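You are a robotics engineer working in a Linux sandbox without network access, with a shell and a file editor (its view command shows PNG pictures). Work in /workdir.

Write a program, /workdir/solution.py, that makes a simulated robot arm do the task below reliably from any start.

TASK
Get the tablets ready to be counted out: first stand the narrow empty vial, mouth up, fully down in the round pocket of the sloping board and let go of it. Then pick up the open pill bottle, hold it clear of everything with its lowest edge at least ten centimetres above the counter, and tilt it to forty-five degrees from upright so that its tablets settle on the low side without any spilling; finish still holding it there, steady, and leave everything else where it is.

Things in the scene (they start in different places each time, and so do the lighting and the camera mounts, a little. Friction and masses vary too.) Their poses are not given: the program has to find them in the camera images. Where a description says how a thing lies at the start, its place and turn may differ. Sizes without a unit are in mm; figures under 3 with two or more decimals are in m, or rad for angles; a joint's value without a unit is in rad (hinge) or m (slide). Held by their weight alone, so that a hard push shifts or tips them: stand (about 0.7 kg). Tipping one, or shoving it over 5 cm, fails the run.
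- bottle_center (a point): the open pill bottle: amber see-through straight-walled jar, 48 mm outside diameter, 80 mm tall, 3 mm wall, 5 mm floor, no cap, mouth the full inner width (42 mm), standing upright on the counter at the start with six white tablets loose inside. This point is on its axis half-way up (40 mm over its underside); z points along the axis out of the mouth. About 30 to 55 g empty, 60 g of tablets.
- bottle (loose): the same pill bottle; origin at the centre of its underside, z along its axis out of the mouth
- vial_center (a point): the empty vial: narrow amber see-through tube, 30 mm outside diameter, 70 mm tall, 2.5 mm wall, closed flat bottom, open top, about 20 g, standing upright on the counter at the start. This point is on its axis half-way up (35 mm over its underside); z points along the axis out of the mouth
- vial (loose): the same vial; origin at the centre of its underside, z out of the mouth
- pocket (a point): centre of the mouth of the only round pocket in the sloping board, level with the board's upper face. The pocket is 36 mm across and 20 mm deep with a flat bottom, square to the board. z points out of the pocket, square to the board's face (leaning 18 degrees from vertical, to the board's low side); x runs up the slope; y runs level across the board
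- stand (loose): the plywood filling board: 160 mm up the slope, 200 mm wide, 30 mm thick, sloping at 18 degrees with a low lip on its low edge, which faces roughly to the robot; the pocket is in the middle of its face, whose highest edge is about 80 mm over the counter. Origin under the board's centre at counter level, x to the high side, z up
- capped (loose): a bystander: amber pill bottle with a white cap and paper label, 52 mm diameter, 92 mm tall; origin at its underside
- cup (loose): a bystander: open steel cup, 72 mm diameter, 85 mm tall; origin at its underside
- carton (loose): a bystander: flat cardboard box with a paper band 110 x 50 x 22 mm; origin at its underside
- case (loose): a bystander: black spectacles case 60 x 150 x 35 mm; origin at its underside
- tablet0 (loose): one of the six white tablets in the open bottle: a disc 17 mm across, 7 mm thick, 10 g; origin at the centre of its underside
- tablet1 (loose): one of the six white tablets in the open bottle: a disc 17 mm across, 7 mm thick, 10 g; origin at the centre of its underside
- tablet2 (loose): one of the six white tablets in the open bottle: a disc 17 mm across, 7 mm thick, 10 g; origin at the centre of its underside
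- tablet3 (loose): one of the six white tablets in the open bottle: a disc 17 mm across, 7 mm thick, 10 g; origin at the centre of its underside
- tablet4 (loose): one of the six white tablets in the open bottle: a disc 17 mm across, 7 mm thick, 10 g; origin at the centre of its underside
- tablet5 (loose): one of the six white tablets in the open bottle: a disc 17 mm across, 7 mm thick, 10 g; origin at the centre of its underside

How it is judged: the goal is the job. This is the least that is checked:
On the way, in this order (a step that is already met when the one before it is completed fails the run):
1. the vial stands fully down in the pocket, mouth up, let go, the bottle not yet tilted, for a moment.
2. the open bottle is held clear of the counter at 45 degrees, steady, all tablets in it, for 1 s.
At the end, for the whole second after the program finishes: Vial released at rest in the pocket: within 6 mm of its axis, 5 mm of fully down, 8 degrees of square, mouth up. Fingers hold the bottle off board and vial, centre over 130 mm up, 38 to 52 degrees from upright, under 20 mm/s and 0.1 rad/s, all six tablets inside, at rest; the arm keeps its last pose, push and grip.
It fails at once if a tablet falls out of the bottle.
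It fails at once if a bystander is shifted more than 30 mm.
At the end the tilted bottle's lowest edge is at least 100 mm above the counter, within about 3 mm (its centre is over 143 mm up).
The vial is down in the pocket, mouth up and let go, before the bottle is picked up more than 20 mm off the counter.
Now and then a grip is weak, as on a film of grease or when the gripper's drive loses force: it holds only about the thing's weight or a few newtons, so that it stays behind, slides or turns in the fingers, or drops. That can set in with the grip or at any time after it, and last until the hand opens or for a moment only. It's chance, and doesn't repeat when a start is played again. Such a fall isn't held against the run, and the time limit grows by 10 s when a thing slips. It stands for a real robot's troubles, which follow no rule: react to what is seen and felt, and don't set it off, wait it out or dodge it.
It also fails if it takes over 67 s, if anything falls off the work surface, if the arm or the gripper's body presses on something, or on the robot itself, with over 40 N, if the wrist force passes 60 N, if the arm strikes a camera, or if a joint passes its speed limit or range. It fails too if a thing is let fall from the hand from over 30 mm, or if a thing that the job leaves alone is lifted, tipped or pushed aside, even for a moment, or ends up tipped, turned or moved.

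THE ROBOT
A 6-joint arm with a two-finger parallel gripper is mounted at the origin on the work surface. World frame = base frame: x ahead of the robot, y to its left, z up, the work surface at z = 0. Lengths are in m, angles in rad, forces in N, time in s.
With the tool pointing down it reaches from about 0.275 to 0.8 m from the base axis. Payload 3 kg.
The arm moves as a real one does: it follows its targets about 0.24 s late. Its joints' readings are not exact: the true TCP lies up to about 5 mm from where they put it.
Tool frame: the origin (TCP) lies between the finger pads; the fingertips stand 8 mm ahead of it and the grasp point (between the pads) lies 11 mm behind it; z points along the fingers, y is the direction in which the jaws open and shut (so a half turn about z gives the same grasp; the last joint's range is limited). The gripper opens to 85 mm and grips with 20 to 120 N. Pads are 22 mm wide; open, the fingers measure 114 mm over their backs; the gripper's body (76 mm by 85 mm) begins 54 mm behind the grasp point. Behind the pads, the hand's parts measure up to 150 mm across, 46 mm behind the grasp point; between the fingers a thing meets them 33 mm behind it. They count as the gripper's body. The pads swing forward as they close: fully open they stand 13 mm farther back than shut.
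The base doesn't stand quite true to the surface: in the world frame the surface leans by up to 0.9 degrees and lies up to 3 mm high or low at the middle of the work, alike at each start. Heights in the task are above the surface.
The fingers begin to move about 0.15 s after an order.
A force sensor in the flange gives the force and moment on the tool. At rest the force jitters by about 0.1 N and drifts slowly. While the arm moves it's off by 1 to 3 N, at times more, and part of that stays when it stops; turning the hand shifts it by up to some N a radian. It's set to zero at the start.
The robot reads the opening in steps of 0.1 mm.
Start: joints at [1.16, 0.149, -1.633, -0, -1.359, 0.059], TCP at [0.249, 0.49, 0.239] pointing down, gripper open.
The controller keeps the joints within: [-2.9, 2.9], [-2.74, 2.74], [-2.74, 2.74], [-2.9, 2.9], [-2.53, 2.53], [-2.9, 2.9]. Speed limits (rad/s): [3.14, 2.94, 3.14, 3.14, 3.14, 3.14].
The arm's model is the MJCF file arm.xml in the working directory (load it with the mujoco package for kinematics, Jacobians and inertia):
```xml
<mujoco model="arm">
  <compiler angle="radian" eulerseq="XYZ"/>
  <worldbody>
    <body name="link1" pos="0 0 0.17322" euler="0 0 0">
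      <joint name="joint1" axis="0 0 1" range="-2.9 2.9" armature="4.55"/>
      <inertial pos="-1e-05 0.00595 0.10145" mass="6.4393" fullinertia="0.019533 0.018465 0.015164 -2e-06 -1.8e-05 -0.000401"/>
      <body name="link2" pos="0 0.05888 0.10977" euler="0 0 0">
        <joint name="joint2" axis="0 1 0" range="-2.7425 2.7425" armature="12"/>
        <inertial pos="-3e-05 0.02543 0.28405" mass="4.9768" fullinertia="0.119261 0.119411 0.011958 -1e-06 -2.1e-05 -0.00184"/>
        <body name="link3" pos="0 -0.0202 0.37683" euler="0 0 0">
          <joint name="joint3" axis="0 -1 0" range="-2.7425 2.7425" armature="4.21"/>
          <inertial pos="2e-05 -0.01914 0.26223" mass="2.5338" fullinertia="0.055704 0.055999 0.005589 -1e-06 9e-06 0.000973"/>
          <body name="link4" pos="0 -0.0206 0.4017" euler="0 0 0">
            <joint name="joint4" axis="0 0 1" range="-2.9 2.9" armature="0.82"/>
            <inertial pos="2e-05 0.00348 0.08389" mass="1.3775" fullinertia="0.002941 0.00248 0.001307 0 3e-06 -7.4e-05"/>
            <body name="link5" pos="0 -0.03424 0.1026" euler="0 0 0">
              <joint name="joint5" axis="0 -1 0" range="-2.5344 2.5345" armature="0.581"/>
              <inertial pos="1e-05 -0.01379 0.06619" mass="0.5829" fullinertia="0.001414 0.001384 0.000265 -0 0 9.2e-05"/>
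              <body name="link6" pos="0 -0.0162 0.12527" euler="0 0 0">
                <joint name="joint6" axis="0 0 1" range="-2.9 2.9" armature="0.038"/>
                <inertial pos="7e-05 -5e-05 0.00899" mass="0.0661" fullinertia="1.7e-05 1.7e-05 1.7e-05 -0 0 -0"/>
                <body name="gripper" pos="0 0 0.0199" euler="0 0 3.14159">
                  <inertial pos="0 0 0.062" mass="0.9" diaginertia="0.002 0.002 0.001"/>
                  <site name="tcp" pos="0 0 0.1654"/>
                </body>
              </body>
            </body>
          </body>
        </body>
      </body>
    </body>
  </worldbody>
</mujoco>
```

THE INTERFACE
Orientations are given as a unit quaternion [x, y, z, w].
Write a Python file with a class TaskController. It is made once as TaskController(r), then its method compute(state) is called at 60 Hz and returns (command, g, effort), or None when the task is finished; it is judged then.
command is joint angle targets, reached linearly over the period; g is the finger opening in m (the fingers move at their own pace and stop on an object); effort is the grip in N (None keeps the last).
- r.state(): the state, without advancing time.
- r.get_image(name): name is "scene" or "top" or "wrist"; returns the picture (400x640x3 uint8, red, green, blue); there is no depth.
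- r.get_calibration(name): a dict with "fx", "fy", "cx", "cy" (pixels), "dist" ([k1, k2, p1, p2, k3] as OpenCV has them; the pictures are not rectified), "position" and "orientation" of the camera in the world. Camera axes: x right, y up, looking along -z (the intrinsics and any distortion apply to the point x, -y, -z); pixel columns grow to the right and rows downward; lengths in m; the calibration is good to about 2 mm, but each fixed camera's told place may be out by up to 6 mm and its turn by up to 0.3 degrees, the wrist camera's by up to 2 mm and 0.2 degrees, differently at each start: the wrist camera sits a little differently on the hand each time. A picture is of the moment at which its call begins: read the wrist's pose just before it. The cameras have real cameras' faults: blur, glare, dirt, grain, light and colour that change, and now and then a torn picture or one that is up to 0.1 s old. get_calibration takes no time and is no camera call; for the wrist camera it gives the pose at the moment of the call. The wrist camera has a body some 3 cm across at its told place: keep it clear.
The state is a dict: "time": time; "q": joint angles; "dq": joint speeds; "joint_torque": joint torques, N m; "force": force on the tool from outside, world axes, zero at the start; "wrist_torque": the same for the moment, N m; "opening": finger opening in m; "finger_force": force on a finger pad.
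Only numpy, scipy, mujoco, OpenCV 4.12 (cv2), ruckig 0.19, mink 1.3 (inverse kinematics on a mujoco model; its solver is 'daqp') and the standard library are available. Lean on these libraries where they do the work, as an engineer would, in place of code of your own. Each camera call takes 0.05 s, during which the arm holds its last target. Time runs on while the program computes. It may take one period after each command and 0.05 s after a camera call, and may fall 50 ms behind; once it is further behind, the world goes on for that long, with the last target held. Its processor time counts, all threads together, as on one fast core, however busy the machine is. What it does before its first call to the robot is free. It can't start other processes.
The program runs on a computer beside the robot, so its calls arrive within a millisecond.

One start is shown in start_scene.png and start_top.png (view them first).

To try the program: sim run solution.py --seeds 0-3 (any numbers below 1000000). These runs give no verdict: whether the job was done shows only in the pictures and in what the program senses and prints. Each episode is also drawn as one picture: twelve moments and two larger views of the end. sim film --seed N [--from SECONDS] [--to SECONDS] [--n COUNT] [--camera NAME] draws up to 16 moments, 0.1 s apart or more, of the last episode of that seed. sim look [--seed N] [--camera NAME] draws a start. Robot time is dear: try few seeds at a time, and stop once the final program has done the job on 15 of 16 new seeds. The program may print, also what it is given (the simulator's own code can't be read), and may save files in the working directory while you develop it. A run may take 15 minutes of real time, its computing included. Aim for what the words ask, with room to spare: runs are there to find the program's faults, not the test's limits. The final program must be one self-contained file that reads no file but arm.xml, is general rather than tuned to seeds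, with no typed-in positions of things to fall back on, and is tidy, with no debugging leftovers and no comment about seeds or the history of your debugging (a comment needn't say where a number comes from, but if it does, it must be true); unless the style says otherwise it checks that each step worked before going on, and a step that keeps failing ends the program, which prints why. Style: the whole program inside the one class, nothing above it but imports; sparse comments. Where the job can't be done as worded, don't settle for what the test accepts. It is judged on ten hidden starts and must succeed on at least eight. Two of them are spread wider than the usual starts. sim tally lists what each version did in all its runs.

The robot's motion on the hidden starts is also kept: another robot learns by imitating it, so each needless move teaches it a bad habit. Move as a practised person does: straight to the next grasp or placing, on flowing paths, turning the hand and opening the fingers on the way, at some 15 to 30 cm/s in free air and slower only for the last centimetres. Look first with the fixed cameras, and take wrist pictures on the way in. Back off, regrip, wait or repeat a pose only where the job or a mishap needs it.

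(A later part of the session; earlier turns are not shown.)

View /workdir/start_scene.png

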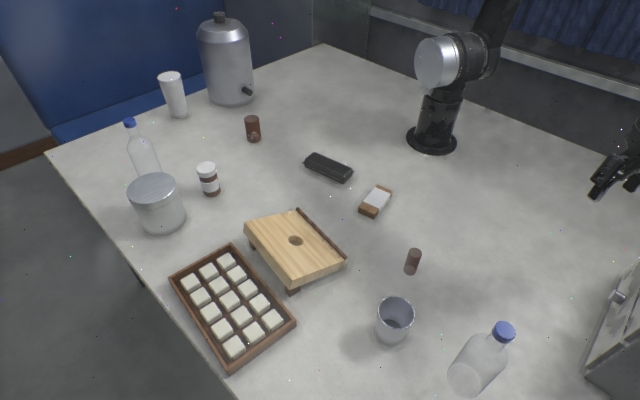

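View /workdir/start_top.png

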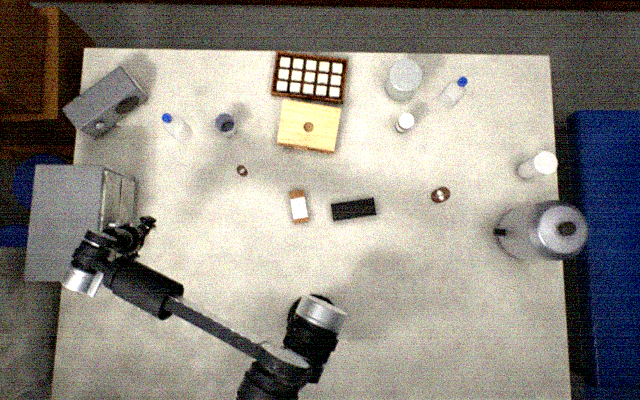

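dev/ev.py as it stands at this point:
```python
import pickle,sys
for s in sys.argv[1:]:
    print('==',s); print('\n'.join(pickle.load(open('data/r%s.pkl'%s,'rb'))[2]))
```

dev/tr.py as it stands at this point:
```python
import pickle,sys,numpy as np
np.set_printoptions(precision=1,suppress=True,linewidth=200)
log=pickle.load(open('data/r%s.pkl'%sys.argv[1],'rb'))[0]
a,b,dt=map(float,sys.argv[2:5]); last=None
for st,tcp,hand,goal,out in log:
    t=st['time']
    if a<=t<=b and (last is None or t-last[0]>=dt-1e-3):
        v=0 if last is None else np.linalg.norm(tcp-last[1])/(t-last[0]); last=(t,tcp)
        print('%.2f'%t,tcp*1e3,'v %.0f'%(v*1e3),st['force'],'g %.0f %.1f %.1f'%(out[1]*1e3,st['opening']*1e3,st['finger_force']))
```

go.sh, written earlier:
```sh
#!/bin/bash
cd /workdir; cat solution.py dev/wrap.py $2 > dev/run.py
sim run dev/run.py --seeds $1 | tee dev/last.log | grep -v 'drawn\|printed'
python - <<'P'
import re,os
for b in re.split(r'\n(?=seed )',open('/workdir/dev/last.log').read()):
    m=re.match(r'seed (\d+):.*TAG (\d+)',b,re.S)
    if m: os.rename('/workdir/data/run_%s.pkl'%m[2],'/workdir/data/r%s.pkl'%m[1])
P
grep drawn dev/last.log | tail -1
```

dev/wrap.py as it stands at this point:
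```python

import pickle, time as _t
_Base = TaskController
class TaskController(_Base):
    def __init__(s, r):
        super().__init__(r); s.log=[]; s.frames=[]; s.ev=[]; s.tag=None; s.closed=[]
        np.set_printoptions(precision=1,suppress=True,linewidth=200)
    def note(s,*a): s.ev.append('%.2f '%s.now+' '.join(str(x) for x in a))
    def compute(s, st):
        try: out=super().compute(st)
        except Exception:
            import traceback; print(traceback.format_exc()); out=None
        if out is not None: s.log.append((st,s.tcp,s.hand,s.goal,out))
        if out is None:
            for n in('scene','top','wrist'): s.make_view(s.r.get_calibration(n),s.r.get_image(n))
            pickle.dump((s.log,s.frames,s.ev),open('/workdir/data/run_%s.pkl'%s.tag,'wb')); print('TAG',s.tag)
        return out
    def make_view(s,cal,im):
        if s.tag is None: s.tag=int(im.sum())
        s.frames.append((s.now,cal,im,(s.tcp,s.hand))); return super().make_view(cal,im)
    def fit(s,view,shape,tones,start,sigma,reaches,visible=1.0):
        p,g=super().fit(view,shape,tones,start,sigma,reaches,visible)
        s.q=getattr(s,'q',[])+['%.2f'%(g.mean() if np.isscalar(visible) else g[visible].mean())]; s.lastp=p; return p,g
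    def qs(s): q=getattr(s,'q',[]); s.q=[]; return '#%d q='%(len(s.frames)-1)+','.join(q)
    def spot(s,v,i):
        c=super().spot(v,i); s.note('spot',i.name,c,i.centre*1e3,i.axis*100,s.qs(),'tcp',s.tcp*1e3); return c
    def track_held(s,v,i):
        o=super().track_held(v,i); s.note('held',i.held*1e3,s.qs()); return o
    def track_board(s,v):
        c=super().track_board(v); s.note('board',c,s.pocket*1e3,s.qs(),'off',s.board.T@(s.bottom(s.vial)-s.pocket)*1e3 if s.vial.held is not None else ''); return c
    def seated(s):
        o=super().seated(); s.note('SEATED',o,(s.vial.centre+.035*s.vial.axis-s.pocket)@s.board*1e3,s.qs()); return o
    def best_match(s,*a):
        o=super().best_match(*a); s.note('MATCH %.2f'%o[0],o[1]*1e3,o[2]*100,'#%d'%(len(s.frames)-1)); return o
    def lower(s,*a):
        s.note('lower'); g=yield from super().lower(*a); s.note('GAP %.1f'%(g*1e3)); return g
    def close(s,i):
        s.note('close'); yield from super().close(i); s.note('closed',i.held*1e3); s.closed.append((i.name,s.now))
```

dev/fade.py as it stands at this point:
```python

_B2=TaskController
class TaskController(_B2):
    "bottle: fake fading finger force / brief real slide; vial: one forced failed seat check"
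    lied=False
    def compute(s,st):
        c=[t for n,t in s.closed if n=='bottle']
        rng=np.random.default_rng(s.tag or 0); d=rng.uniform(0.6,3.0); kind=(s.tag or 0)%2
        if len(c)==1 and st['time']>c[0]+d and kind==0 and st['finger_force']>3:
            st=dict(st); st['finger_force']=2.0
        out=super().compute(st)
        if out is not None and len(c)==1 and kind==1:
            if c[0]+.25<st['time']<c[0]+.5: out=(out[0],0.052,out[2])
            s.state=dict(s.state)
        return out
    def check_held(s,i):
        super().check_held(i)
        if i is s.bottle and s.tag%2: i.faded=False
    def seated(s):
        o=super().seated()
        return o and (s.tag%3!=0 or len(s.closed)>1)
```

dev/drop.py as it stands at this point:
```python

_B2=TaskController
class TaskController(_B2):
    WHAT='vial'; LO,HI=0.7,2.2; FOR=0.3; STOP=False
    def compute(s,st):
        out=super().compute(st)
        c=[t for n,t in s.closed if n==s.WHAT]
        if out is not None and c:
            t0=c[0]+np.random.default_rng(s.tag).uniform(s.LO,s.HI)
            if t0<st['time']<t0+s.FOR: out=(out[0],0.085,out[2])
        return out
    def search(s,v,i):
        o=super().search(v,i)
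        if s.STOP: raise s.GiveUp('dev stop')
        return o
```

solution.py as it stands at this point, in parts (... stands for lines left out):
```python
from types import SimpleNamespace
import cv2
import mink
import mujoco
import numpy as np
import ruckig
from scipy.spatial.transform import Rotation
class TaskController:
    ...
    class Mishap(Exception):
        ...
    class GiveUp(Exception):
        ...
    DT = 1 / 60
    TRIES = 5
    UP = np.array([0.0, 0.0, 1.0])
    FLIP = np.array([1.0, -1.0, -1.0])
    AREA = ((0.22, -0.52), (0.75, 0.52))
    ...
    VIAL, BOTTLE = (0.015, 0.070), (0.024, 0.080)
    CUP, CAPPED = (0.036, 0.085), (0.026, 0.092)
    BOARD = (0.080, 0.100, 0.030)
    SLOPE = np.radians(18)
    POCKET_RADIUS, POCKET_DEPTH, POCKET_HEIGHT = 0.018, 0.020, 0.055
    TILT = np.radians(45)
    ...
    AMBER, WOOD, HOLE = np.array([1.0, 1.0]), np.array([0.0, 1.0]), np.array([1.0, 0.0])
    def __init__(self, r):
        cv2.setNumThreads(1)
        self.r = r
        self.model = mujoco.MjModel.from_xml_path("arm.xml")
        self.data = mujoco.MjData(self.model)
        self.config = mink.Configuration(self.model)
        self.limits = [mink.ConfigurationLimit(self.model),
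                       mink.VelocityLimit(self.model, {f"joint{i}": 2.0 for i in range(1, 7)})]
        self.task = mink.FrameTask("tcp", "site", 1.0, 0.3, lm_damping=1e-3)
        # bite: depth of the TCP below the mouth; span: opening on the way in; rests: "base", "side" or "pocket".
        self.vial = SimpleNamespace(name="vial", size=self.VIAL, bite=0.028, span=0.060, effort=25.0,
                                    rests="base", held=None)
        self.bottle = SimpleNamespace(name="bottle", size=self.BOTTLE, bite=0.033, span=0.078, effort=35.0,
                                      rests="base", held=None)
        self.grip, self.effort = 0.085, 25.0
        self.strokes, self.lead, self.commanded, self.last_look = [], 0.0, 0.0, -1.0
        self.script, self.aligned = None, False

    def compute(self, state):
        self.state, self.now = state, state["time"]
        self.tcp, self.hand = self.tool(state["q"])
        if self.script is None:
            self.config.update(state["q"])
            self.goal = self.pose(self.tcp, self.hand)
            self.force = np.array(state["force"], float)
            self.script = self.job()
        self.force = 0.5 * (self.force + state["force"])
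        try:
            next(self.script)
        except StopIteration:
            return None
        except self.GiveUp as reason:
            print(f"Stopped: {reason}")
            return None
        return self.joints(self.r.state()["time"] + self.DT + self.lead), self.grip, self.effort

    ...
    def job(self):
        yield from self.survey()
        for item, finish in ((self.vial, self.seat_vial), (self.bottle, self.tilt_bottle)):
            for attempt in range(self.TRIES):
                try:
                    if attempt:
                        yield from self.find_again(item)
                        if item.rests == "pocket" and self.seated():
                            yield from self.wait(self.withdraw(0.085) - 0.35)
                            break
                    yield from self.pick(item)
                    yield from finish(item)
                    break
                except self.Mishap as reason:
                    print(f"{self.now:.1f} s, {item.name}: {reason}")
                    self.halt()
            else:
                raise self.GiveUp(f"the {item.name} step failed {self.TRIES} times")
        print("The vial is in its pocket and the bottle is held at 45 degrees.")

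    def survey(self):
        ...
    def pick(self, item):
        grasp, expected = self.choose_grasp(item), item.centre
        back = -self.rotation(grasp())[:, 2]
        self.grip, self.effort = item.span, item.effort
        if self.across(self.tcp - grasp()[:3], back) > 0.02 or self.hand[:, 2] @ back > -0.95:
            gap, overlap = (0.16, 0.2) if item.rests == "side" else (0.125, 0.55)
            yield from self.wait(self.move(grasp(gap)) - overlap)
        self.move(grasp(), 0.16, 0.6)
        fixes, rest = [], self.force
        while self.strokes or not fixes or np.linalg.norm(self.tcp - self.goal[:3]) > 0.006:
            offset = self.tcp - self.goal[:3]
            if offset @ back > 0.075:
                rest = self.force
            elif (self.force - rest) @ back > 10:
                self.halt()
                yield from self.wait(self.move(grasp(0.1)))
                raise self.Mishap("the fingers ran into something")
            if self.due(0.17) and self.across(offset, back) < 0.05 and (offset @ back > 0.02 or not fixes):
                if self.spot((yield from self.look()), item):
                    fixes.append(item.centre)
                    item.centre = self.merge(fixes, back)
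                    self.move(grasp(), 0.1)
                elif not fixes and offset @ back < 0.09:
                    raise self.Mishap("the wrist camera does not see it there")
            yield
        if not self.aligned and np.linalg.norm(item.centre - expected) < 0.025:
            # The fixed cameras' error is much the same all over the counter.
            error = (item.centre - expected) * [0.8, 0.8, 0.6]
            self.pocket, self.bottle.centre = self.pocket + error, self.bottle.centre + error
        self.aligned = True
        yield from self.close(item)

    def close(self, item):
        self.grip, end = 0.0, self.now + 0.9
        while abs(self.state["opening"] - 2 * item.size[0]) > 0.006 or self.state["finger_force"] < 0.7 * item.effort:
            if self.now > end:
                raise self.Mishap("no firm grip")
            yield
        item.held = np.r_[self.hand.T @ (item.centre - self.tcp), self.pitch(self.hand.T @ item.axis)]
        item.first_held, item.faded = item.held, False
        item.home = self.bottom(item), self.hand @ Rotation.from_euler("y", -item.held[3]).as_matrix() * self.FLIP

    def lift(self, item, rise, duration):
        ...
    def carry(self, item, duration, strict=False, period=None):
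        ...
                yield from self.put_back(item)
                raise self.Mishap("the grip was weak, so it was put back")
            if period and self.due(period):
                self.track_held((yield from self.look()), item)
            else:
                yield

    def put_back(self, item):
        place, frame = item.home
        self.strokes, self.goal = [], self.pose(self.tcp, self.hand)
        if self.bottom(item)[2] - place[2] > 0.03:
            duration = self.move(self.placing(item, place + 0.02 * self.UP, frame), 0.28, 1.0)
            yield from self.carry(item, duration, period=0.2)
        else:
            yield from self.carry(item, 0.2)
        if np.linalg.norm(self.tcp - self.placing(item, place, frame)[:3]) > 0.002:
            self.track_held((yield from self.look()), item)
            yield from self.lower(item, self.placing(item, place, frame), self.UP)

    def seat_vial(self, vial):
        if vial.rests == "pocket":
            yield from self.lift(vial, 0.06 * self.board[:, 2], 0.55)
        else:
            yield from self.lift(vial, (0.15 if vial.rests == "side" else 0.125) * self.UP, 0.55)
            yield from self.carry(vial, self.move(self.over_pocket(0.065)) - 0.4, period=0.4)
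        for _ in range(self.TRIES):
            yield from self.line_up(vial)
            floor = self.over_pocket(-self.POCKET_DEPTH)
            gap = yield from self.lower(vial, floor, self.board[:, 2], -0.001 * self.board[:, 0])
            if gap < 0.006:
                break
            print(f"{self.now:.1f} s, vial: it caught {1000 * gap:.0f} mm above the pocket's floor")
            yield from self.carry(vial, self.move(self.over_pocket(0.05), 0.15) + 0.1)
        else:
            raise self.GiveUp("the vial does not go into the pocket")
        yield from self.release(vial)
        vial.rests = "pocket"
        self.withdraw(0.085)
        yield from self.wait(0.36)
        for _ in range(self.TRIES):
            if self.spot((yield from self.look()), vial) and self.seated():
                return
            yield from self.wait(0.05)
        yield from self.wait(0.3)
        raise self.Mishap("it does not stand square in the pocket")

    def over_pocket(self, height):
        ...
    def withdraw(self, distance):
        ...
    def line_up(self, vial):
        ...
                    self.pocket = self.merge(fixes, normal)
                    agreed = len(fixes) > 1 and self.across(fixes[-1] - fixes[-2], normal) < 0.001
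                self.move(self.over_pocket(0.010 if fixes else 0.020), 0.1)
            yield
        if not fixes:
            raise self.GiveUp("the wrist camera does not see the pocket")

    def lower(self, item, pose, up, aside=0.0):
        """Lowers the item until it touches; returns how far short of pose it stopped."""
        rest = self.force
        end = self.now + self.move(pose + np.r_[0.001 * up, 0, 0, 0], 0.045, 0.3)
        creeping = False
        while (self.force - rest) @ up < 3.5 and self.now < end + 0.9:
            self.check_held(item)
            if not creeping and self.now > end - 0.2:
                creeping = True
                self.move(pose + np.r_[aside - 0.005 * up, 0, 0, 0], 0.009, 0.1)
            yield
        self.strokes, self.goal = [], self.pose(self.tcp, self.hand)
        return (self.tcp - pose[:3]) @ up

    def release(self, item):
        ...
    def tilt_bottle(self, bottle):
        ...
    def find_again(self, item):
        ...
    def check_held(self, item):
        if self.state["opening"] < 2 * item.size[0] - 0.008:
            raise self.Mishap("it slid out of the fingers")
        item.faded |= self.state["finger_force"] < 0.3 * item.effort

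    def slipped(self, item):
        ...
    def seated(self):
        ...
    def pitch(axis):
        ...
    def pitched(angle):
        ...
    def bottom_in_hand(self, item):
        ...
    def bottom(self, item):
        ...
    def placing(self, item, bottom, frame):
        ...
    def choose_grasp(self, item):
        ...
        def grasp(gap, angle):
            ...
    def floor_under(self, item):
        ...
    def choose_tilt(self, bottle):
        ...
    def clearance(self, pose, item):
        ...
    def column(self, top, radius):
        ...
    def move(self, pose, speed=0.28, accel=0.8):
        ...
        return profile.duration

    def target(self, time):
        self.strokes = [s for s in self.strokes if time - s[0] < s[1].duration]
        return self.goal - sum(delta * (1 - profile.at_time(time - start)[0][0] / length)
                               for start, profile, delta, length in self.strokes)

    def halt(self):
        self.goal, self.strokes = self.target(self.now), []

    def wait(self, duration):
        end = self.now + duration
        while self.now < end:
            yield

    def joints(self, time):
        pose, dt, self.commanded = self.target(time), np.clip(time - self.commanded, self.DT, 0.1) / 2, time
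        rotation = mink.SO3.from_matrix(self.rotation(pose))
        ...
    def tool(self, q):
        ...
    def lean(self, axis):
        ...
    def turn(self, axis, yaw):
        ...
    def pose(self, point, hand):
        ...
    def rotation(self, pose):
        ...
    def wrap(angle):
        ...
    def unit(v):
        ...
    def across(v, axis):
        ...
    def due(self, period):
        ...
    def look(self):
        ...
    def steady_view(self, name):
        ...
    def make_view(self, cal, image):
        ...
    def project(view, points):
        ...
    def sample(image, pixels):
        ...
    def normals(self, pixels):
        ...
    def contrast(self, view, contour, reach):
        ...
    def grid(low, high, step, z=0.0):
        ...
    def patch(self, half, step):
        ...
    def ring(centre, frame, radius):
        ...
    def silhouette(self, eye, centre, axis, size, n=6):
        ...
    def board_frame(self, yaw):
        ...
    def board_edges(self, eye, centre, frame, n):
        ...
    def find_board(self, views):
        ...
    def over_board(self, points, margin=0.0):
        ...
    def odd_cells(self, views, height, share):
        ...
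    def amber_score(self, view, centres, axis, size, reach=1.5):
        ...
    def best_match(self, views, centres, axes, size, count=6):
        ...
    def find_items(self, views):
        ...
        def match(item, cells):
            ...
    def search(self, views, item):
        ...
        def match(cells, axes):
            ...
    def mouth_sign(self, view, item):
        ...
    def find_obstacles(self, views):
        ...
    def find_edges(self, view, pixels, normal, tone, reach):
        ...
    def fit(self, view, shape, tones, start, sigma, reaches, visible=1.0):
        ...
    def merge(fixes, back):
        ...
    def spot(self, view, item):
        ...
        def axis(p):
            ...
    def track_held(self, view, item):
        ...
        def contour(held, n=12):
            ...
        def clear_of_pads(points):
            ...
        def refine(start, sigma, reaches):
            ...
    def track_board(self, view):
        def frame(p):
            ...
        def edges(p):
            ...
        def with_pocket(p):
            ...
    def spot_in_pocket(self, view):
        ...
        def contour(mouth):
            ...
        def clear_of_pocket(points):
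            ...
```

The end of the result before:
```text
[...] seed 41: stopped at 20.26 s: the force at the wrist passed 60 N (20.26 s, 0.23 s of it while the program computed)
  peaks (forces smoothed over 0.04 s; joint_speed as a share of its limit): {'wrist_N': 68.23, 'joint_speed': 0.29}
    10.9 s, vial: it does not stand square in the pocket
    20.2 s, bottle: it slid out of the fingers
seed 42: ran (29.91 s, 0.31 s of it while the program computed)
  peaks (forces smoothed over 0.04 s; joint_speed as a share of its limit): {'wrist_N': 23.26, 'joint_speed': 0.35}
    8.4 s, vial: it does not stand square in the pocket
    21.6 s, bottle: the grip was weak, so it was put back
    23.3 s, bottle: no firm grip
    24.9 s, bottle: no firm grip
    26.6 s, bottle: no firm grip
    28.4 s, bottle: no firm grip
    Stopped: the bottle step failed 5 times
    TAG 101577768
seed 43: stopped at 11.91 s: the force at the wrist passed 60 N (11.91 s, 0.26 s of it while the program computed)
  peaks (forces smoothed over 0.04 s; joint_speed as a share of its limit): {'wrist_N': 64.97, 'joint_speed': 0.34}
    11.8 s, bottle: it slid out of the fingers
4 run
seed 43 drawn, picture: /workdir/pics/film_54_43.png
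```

```bash
cd /workdir; sim film --seed 43 --from 10.9 --to 11.9 --n 11 --camera wrist; python - <<'E'
w=open('dev/wrap.py').read()
w=w.replace("        if out is None:\n","""        if np.linalg.norm(st['force'])>33 and not hasattr(s,'told'):
            s.told=1; print('\\n'.join(s.ev[-6:]))
            for l in s.log[-60::3]+s.log[-1:]: print('%.2f'%l[0]['time'],l[1]*1e3,l[3][2]*1e3//1,l[0]['force'],l[4][1],'%.1f %.1f'%(l[0]['opening']*1e3,l[0]['finger_force']))
        if out is None:
""")
open('dev/wrap.py','w').write(w)
E
dev/go.sh 43 dev/fade.py
```

```text
picture: /workdir/pics/part_1_43.png
seed 43: stopped at 12.00 s: the force at the wrist passed 60 N (12.0 s, 0.23 s of it while the program computed)
  peaks (forces smoothed over 0.04 s; joint_speed as a share of its limit): {'wrist_N': 64.82, 'joint_speed': 0.34}
    11.9 s, bottle: it slid out of the fingers
    10.78 close
    11.15 closed [-0.1 -0.3  7.8  0.2]
    11.53 held [-0.  -0.1  8.3  0.7] #20 q=1.00
    11.68 held [ 1.5  2.2 18.8 14.5] #21 q=0.54,1.00
    11.90 held [ 1.5  2.2 18.8 14.5] #22 q=0.13,0.40
    11.90 lower
    10.83 [ 571.8 -250.4   45.1] 41.0 [ 0. -0.  0.] 0.0 78.0 0.0
    10.88 [ 571.8 -250.5   44. ] 41.0 [ 0.1  0.2 -0.1] 0.0 78.0 0.0
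    10.93 [ 571.9 -250.7   43.3] 41.0 [0.1 0.5 0.1] 0.0 78.0 0.0
    10.98 [ 571.9 -250.7   42.9] 41.0 [ 0.2 -0.1  0.1] 0.0 72.3 0.0
    11.03 [ 571.9 -250.8   42.6] 41.0 [0.  0.1 0.2] 0.0 65.3 0.0
    11.08 [ 571.9 -250.8   42.3] 41.0 [0.2 0.3 0.1] 0.0 58.1 0.0
    11.13 [ 571.9 -250.8   42.1] 41.0 [0.2 0.2 0.8] 0.0 50.6 0.5
    11.18 [ 572.  -251.    42.3] 186.0 [ 2.   0.7 19.8] 0.0 48.1 36.1
    11.23 [ 572.  -251.    42.3] 186.0 [ 1.3  2.3 19.3] 0.0 48.1 36.1
    11.28 [ 572.  -251.    42.3] 186.0 [ 1.4  2.1 19.2] 0.0 48.1 36.1
    11.33 [ 572.  -251.    42.3] 186.0 [ 1.3  2.1 19.3] 0.0 48.1 36.1
    11.38 [ 572.  -251.    42.3] 186.0 [ 1.5  2.5 18.8] 0.0 48.1 36.1
    11.43 [ 572.  -251.    42.3] 186.0 [ 1.6  2.5 19.1] 0.0 48.1 36.1
    11.48 [ 572.  -251.    42.3] 186.0 [ 1.5  1.9 18.8] 0.0 48.1 36.1
    11.53 [ 571.7 -250.9   42.5] 186.0 [ 0.6 -0.2  0.1] 0.0 48.0 35.8
    11.63 [ 568.1 -249.5   47.5] 186.0 [ 0.7  0.3 -1.4] 0.0 51.9 0.0
    11.68 [ 566.6 -249.    53.8] 53.0 [-0.4 -0.2 -1.6] 0.0 52.0 0.1
    11.78 [ 568.2 -249.6   73.9] 53.0 [-0.8 -0.6  0. ] 0.0 52.0 0.0
    11.83 [ 569.9 -250.2   83.1] 53.0 [-0.9  0.7  3.1] 0.0 48.5 0.0
    11.88 [ 570.6 -250.5   83.9] 53.0 [-2.6  1.  -1.8] 0.0 41.2 0.0
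    11.97 [ 573.7 -252.    79.4] 53.0 [ 3.2 -5.7 60.9] 0.078 28.9 30.4
1 run
seed 43 drawn, picture: /workdir/pics/film_55_43.png
```

```bash
cd /workdir; python - <<'E'
s=open('solution.py').read()
def rep(a,b,n=1):
    global s
    assert s.count(a)==n,(a,s.count(a)); s=s.replace(a,b)
def between(a,b,new):
    global s
    i=s.index(a); j=s.index(b,i) if b else len(s); s=s[:i]+new+s[j:]
between("    def put_back","    def seat_vial",'''    def put_back(self, item):
        place, frame = item.home
        self.halt()
        while (self.bottom(item) - place)[2] > 0.05:
            self.move(self.placing(item, place + 0.035 * self.UP, frame), 0.22, 0.6)
            yield from self.carry(item, 0.15, period=0.15)
        yield from self.carry(item, 0.3)
        if np.linalg.norm(self.bottom(item) - place) > 0.003:
            self.track_held((yield from self.look()), item)
        if (self.bottom(item) - place)[2] > 0.003:
            yield from self.lower(item, self.placing(item, place, frame), self.UP, 0.025)

''')
rep("def lower(self, item, pose, up, aside=0.0):","def lower(self, item, pose, up, speed, aside=0.0):")
rep("np.r_[0.001 * up, 0, 0, 0], 0.045, 0.3)","np.r_[0.001 * up, 0, 0, 0], speed, 0.3)")
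rep("self.board[:, 2], -0.001 * self.board[:, 0])","self.board[:, 2], 0.045, -0.001 * self.board[:, 0])")
rep("""        self.strokes, self.goal = [], self.pose(self.tcp, self.hand)
        return (self.tcp""","""        self.halt()
        return (self.tcp""")
between("    def halt","    def wait",'''    def halt(self):
        """Stops as soon as the arm can: it coasts on when rising, so that it never comes back down."""
        coast = 0.14 * self.velocity * (self.velocity[2] > -0.001)
        self.goal, self.strokes = self.pose(self.tcp + coast, self.hand), []

''')
rep("""        self.tcp, self.hand = self.tool(state["q"])
""","""        self.tcp, self.hand = self.tool(state["q"])
        self.velocity = (self.tool(state["q"] + 0.01 * state["dq"])[0] - self.tcp) / 0.01
""")
between("        # bite:","        self.strokes, self.lead",'''        # bite: depth of the TCP below the mouth; span: opening on the way in; rests: "base", "side" or "pocket".
        self.vial = SimpleNamespace(name="vial", size=self.VIAL, bite=0.028, span=0.060, rests="base", held=None)
        self.bottle = SimpleNamespace(name="bottle", size=self.BOTTLE, bite=0.033, span=0.078, rests="base", held=None)
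        self.grip = 0.085
''')
rep("self.grip, self.effort = item.span, item.effort","self.grip = item.span")
rep("self.grip, self.effort\n","self.grip, self.EFFORT\n")
rep("0.7 * item.effort","0.7 * self.EFFORT")
rep("0.3 * item.effort","0.4 * self.EFFORT")
rep("    TRIES = 5\n","    TRIES = 5\n    EFFORT = 22.0\n")
rep("2 * item.size[0] - 0.008","2 * item.size[0] - 0.005")
rep("""            yield
        item.held = np.r_""","""            yield
        self.halt()
        item.held = np.r_""")
open('solution.py','w').write(s)
f=open('dev/fade.py').read()
f=f.replace("kind==0 and st['finger_force']>3:","kind==0 and st['finger_force']>3 and not s.lied:").replace("        out=super().compute(st)\n","        out=super().compute(st)\n        if len(c)==1 and s.grip>0: s.lied=True\n")
f=f.replace("if c[0]+.25<st['time']<c[0]+.5:","if c[0]+.1+d/15<st['time']<c[0]+.35+d/15:")
open('dev/fade.py','w').write(f)
E
dev/go.sh 40-44 dev/fade.py
```

```text
seed 40: ran (21.1 s, 0.37 s of it while the program computed)
  peaks (forces smoothed over 0.04 s; joint_speed as a share of its limit): {'wrist_N': 13.35, 'joint_speed': 0.3}
    13.5 s, bottle: it slid out of the fingers
    The vial is in its pocket and the bottle is held at 45 degrees.
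    TAG 100894537
seed 41: ran (28.13 s, 0.3 s of it while the program computed)
  peaks (forces smoothed over 0.04 s; joint_speed as a share of its limit): {'wrist_N': 16.19, 'joint_speed': 0.3}
    11.1 s, vial: it does not stand square in the pocket
    20.4 s, bottle: it slid out of the fingers
    The vial is in its pocket and the bottle is held at 45 degrees.
    TAG 89025285
seed 42: ran (29.8 s, 0.22 s of it while the program computed)
  peaks (forces smoothed over 0.04 s; joint_speed as a share of its limit): {'wrist_N': 18.57, 'joint_speed': 0.31}
    8.4 s, vial: it does not stand square in the pocket
    22.9 s, bottle: the grip was weak, so it was put back
    The vial is in its pocket and the bottle is held at 45 degrees.
    TAG 101577768
seed 43: ran (19.64 s, 0.41 s of it while the program computed)
  peaks (forces smoothed over 0.04 s; joint_speed as a share of its limit): {'wrist_N': 14.35, 'joint_speed': 0.39}
    11.7 s, bottle: it slid out of the fingers
    The vial is in its pocket and the bottle is held at 45 degrees.
    TAG 91484503
seed 44: ran (25.92 s, 0.19 s of it while the program computed)
  peaks (forces smoothed over 0.04 s; joint_speed as a share of its limit): {'wrist_N': 17.07, 'joint_speed': 0.37}
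    17.2 s, bottle: the grip was weak, so it was put back
    18.9 s, bottle: the grip was weak, so it was put back
    The vial is in its pocket and the bottle is held at 45 degrees.
    TAG 105965704
5 run
seed 44 drawn, picture: /workdir/pics/film_60_44.png
```

View /workdir/pics/film_60_42.png

```bash
cd /workdir; python - <<'E'
s=open('solution.py').read()
def rep(a,b,n=1):
    global s
    assert s.count(a)==n,(a,s.count(a)); s=s.replace(a,b)
rep("""        self.move(grasp(), 0.16, 0.6)
        fixes, rest = [], self.force
""","""        end = self.now + self.move(grasp(), 0.16, 0.6) + 2.0
        fixes, rest = [], self.force
""")
rep("""            offset = self.tcp - self.goal[:3]
            if offset @ back > 0.075:""","""            offset = self.tcp - self.goal[:3]
            if self.now > end:
                raise self.Mishap("the hand does not get there")
            if offset @ back > 0.075:""")
open('solution.py','w').write(s)
E
python dev/ev.py 40 41 42 43 44 | grep '==\|GAP\|SEAT' | uniq -f1; python dev/tr.py 42 19 25 .2; sed -i 's/LO,HI=0.7,2.2/LO,HI=0.6,1.0/' dev/drop.py; dev/go.sh 45-49 dev/drop.py
```

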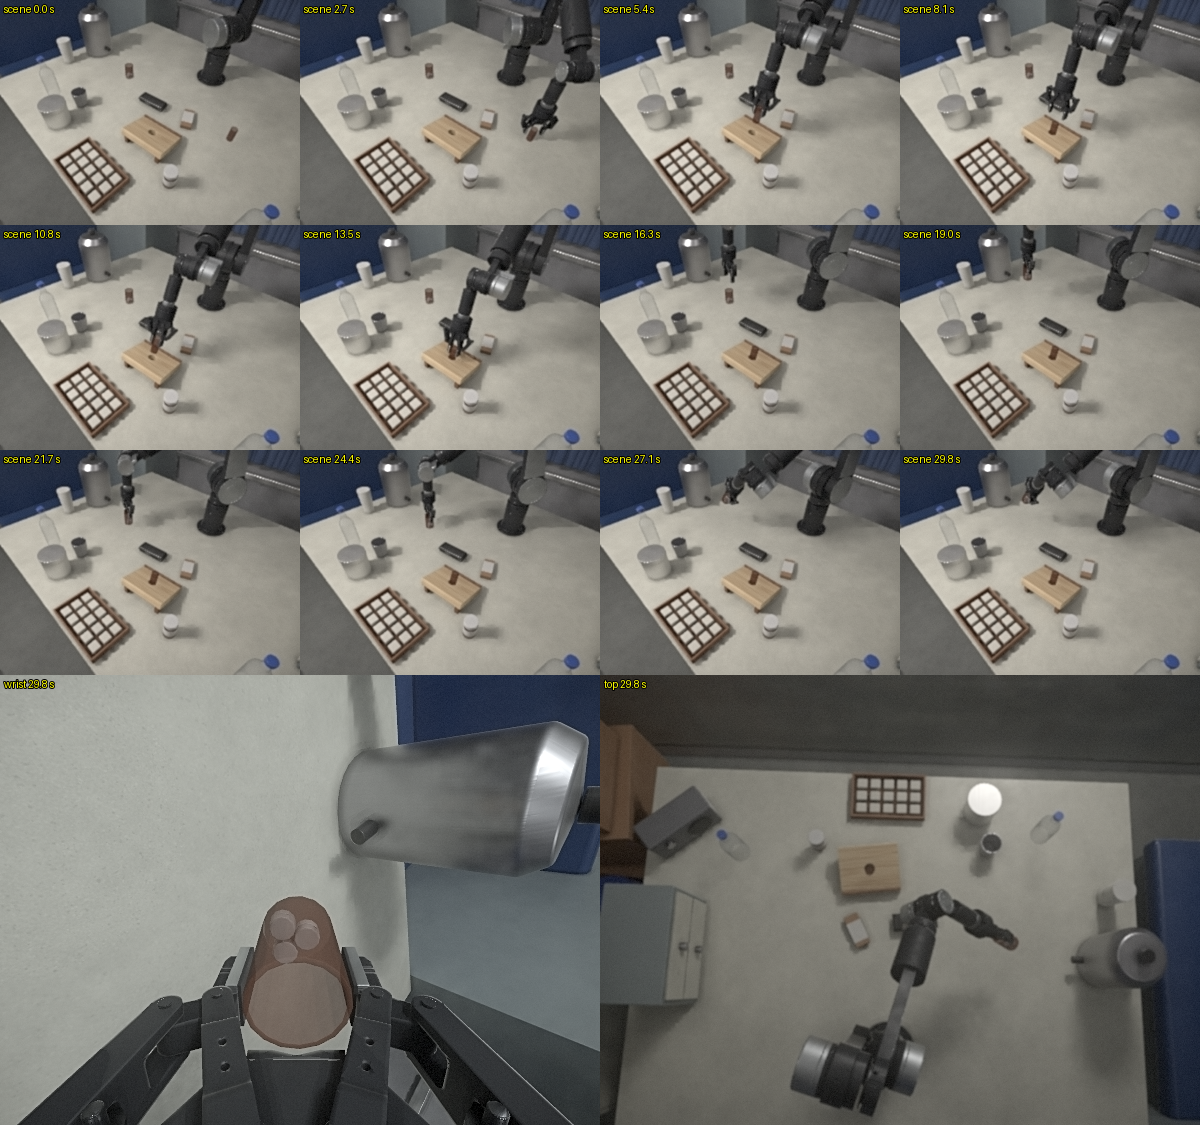

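```text
== 40
9.32 GAP -2.8
9.97 SEATED True [-3.8 -0.3 49. ] #17 q=
== 41
9.70 GAP -3.2
10.35 SEATED True [-4.1 -0.4 49.1] #17 q=
10.43 SEATED True [-3.7 -0.4 49.2] #18 q=
10.52 SEATED True [-3.4 -0.3 49.6] #19 q=
10.60 SEATED True [-3.4 -0.2 49.1] #20 q=
10.68 SEATED True [-3.4 -0.7 49.5] #21 q=
11.23 SEATED True [-3.6 -0.4 48.9] #22 q=1.00
16.18 GAP -4.5
16.83 SEATED True [-3.9  0.3 49.2] #35 q=
== 42
7.05 GAP -1.8
7.70 SEATED True [-2.9  0.5 48.6] #15 q=
7.78 SEATED True [-2.2  0.6 49. ] #16 q=
7.87 SEATED True [-2.   0.4 48.9] #17 q=
7.95 SEATED True [-2.5  0.4 48.7] #18 q=
8.03 SEATED True [-2.6  0.5 49.2] #19 q=
8.57 SEATED True [-3.8  0.5 49.1] #20 q=1.00
13.52 GAP -4.8
14.17 SEATED True [-1.9  0.6 49. ] #33 q=
22.90 GAP -0.7
== 43
7.96 GAP -1.7
8.61 SEATED True [-2.7  0.2 49.4] #14 q=
== 44
8.26 GAP -1.8
8.91 SEATED True [-2.3 -1.2 49.2] #17 q=
17.23 GAP -0.5
19.00 [ 342.9 -349.3  189.1] v 0 [-0.2 -1.6 -1.9] g 0 48.4 22.9
19.20 [ 342.1 -349.1  189.4] v 4 [-0.6 -2.8 -0.8] g 0 48.4 22.9
19.40 [ 342.2 -349.2  189.9] v 2 [-0.9 -3.4 -0.4] g 0 48.4 22.9
19.60 [ 344.1 -350.3  192.6] v 17 [-2.4 -3.6 -1.2] g 0 48.4 2.0
19.80 [ 344.1 -348.6  190.7] v 13 [-0.5 -3.   1.1] g 0 48.4 2.0
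20.05 [ 343.9 -347.5  165. ] v 103 [-0.5 -2.8  0.7] g 0 48.4 2.0
20.25 [ 342.6 -345.5  126.5] v 193 [-0.6 -2.6 -0.5] g 0 48.4 2.0
20.45 [ 341.7 -344.5   94.8] v 159 [-0.  -0.6 -1.6] g 0 48.4 2.0
20.65 [ 342.  -344.4   81.4] v 67 [-0.3 -2.1 -0.8] g 0 48.4 2.0
20.85 [ 343.  -345.    77.7] v 19 [ 0.  -1.4 -0.5] g 0 48.4 2.0
21.05 [ 343.  -345.4   76.5] v 6 [ 0.2 -1.4 -0.7] g 0 48.4 2.0
21.25 [ 343.1 -345.6   75.8] v 4 [-0.  -1.3 -0.8] g 0 48.4 2.0
21.45 [ 344.  -346.3   73.2] v 14 [-0.4 -1.6 -0.8] g 0 48.4 2.0
21.65 [ 345.1 -347.4   69.6] v 20 [-0.6 -1.5 -1.2] g 0 48.4 2.0
21.85 [ 344.4 -346.7   64. ] v 28 [-0.4 -1.6 -0.8] g 0 48.4 2.0
22.05 [ 343.4 -345.9   58. ] v 30 [-0.2 -2.  -0.5] g 0 48.4 2.0
22.25 [ 343.2 -345.6   52.8] v 26 [-0.5 -1.9 -0.8] g 0 48.4 2.0
22.45 [ 343.1 -345.5   47.7] v 25 [ 0.1 -0.9 -1. ] g 0 48.4 2.0
22.65 [ 343.  -345.5   43.1] v 23 [-0.3 -1.4 -0.7] g 0 48.4 2.0
22.85 [ 343.  -345.5   40.5] v 13 [ 0.2 -2.  -0.9] g 0 48.4 2.0
23.05 [ 343.2 -345.7   40. ] v 3 [-1.3 -1.3 19.5] g 78 48.4 25.1
23.25 [ 343.2 -345.6   39.8] v 1 [-0.  -2.  -0.2] g 78 75.4 0.0
23.45 [ 343.2 -345.6   39.8] v 0 [-0.1 -2.4 -0.6] g 78 78.0 0.0
23.65 [ 343.1 -345.5   39.5] v 2 [-0.2 -2.4 -0.1] g 78 78.0 0.0
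23.85 [ 342.1 -344.7   37.1] v 14 [ 0.3 -1.9 -0.1] g 0 74.5 0.0
24.05 [ 341.6 -344.2   36.8] v 4 [ 0.3 -0.9  9.7] g 0 48.4 21.7
24.25 [ 341.4 -344.1   37.4] v 3 [ 0.4 -1.  -1.5] g 0 48.4 22.8
24.48 [ 340.7 -343.4   46.2] v 38 [ 0.1 -1.8 -2.1] g 0 48.4 22.8
24.68 [ 342.4 -344.9   80.1] v 170 [ 0.4 -1.4 -1. ] g 0 48.4 22.8
24.88 [ 342.9 -345.3  121.4] v 207 [-0.8 -1.2 -0.9] g 0 48.4 22.8
seed 45: ran (20.27 s, 0.29 s of it while the program computed)
  peaks (forces smoothed over 0.04 s; joint_speed as a share of its limit): {'wrist_N': 23.85, 'joint_speed': 0.25}
    5.9 s, vial: the grip was weak, so it was put back
    The vial is in its pocket and the bottle is held at 45 degrees.
    TAG 102453022
seed 46: ran (10.4 s, 1.55 s of it while the program computed)
  peaks (forces smoothed over 0.04 s; joint_speed as a share of its limit): {'wrist_N': 9.48, 'joint_speed': 0.17}
    5.0 s, vial: it slid out of the fingers
    Stopped: there is no room for the hand at the vial
    TAG 95397418
seed 47: ran (25.68 s, 1.33 s of it while the program computed)
  peaks (forces smoothed over 0.04 s; joint_speed as a share of its limit): {'wrist_N': 16.07, 'joint_speed': 0.63}
    4.9 s, vial: it slid out of the fingers
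    The vial is in its pocket and the bottle is held at 45 degrees.
    TAG 92035075
seed 48: ran (12.46 s, 1.18 s of it while the program computed)
  peaks (forces smoothed over 0.04 s; joint_speed as a share of its limit): {'wrist_N': 6.01, 'joint_speed': 0.23}
    7.3 s, vial: it slid out of the fingers
    Stopped: there is no room for the hand at the vial
    TAG 107530308
seed 49: ran (21.99 s, 0.61 s of it while the program computed)
  peaks (forces smoothed over 0.04 s; joint_speed as a share of its limit): {'wrist_N': 17.58, 'joint_speed': 0.55}
    4.9 s, vial: it slid out of the fingers
    16.2 s, vial: it caught 20 mm above the pocket's floor
    Stopped: the wrist camera does not see the pocket
    TAG 97782463
5 run
seed 49 drawn, picture: /workdir/pics/film_65_49.png
```

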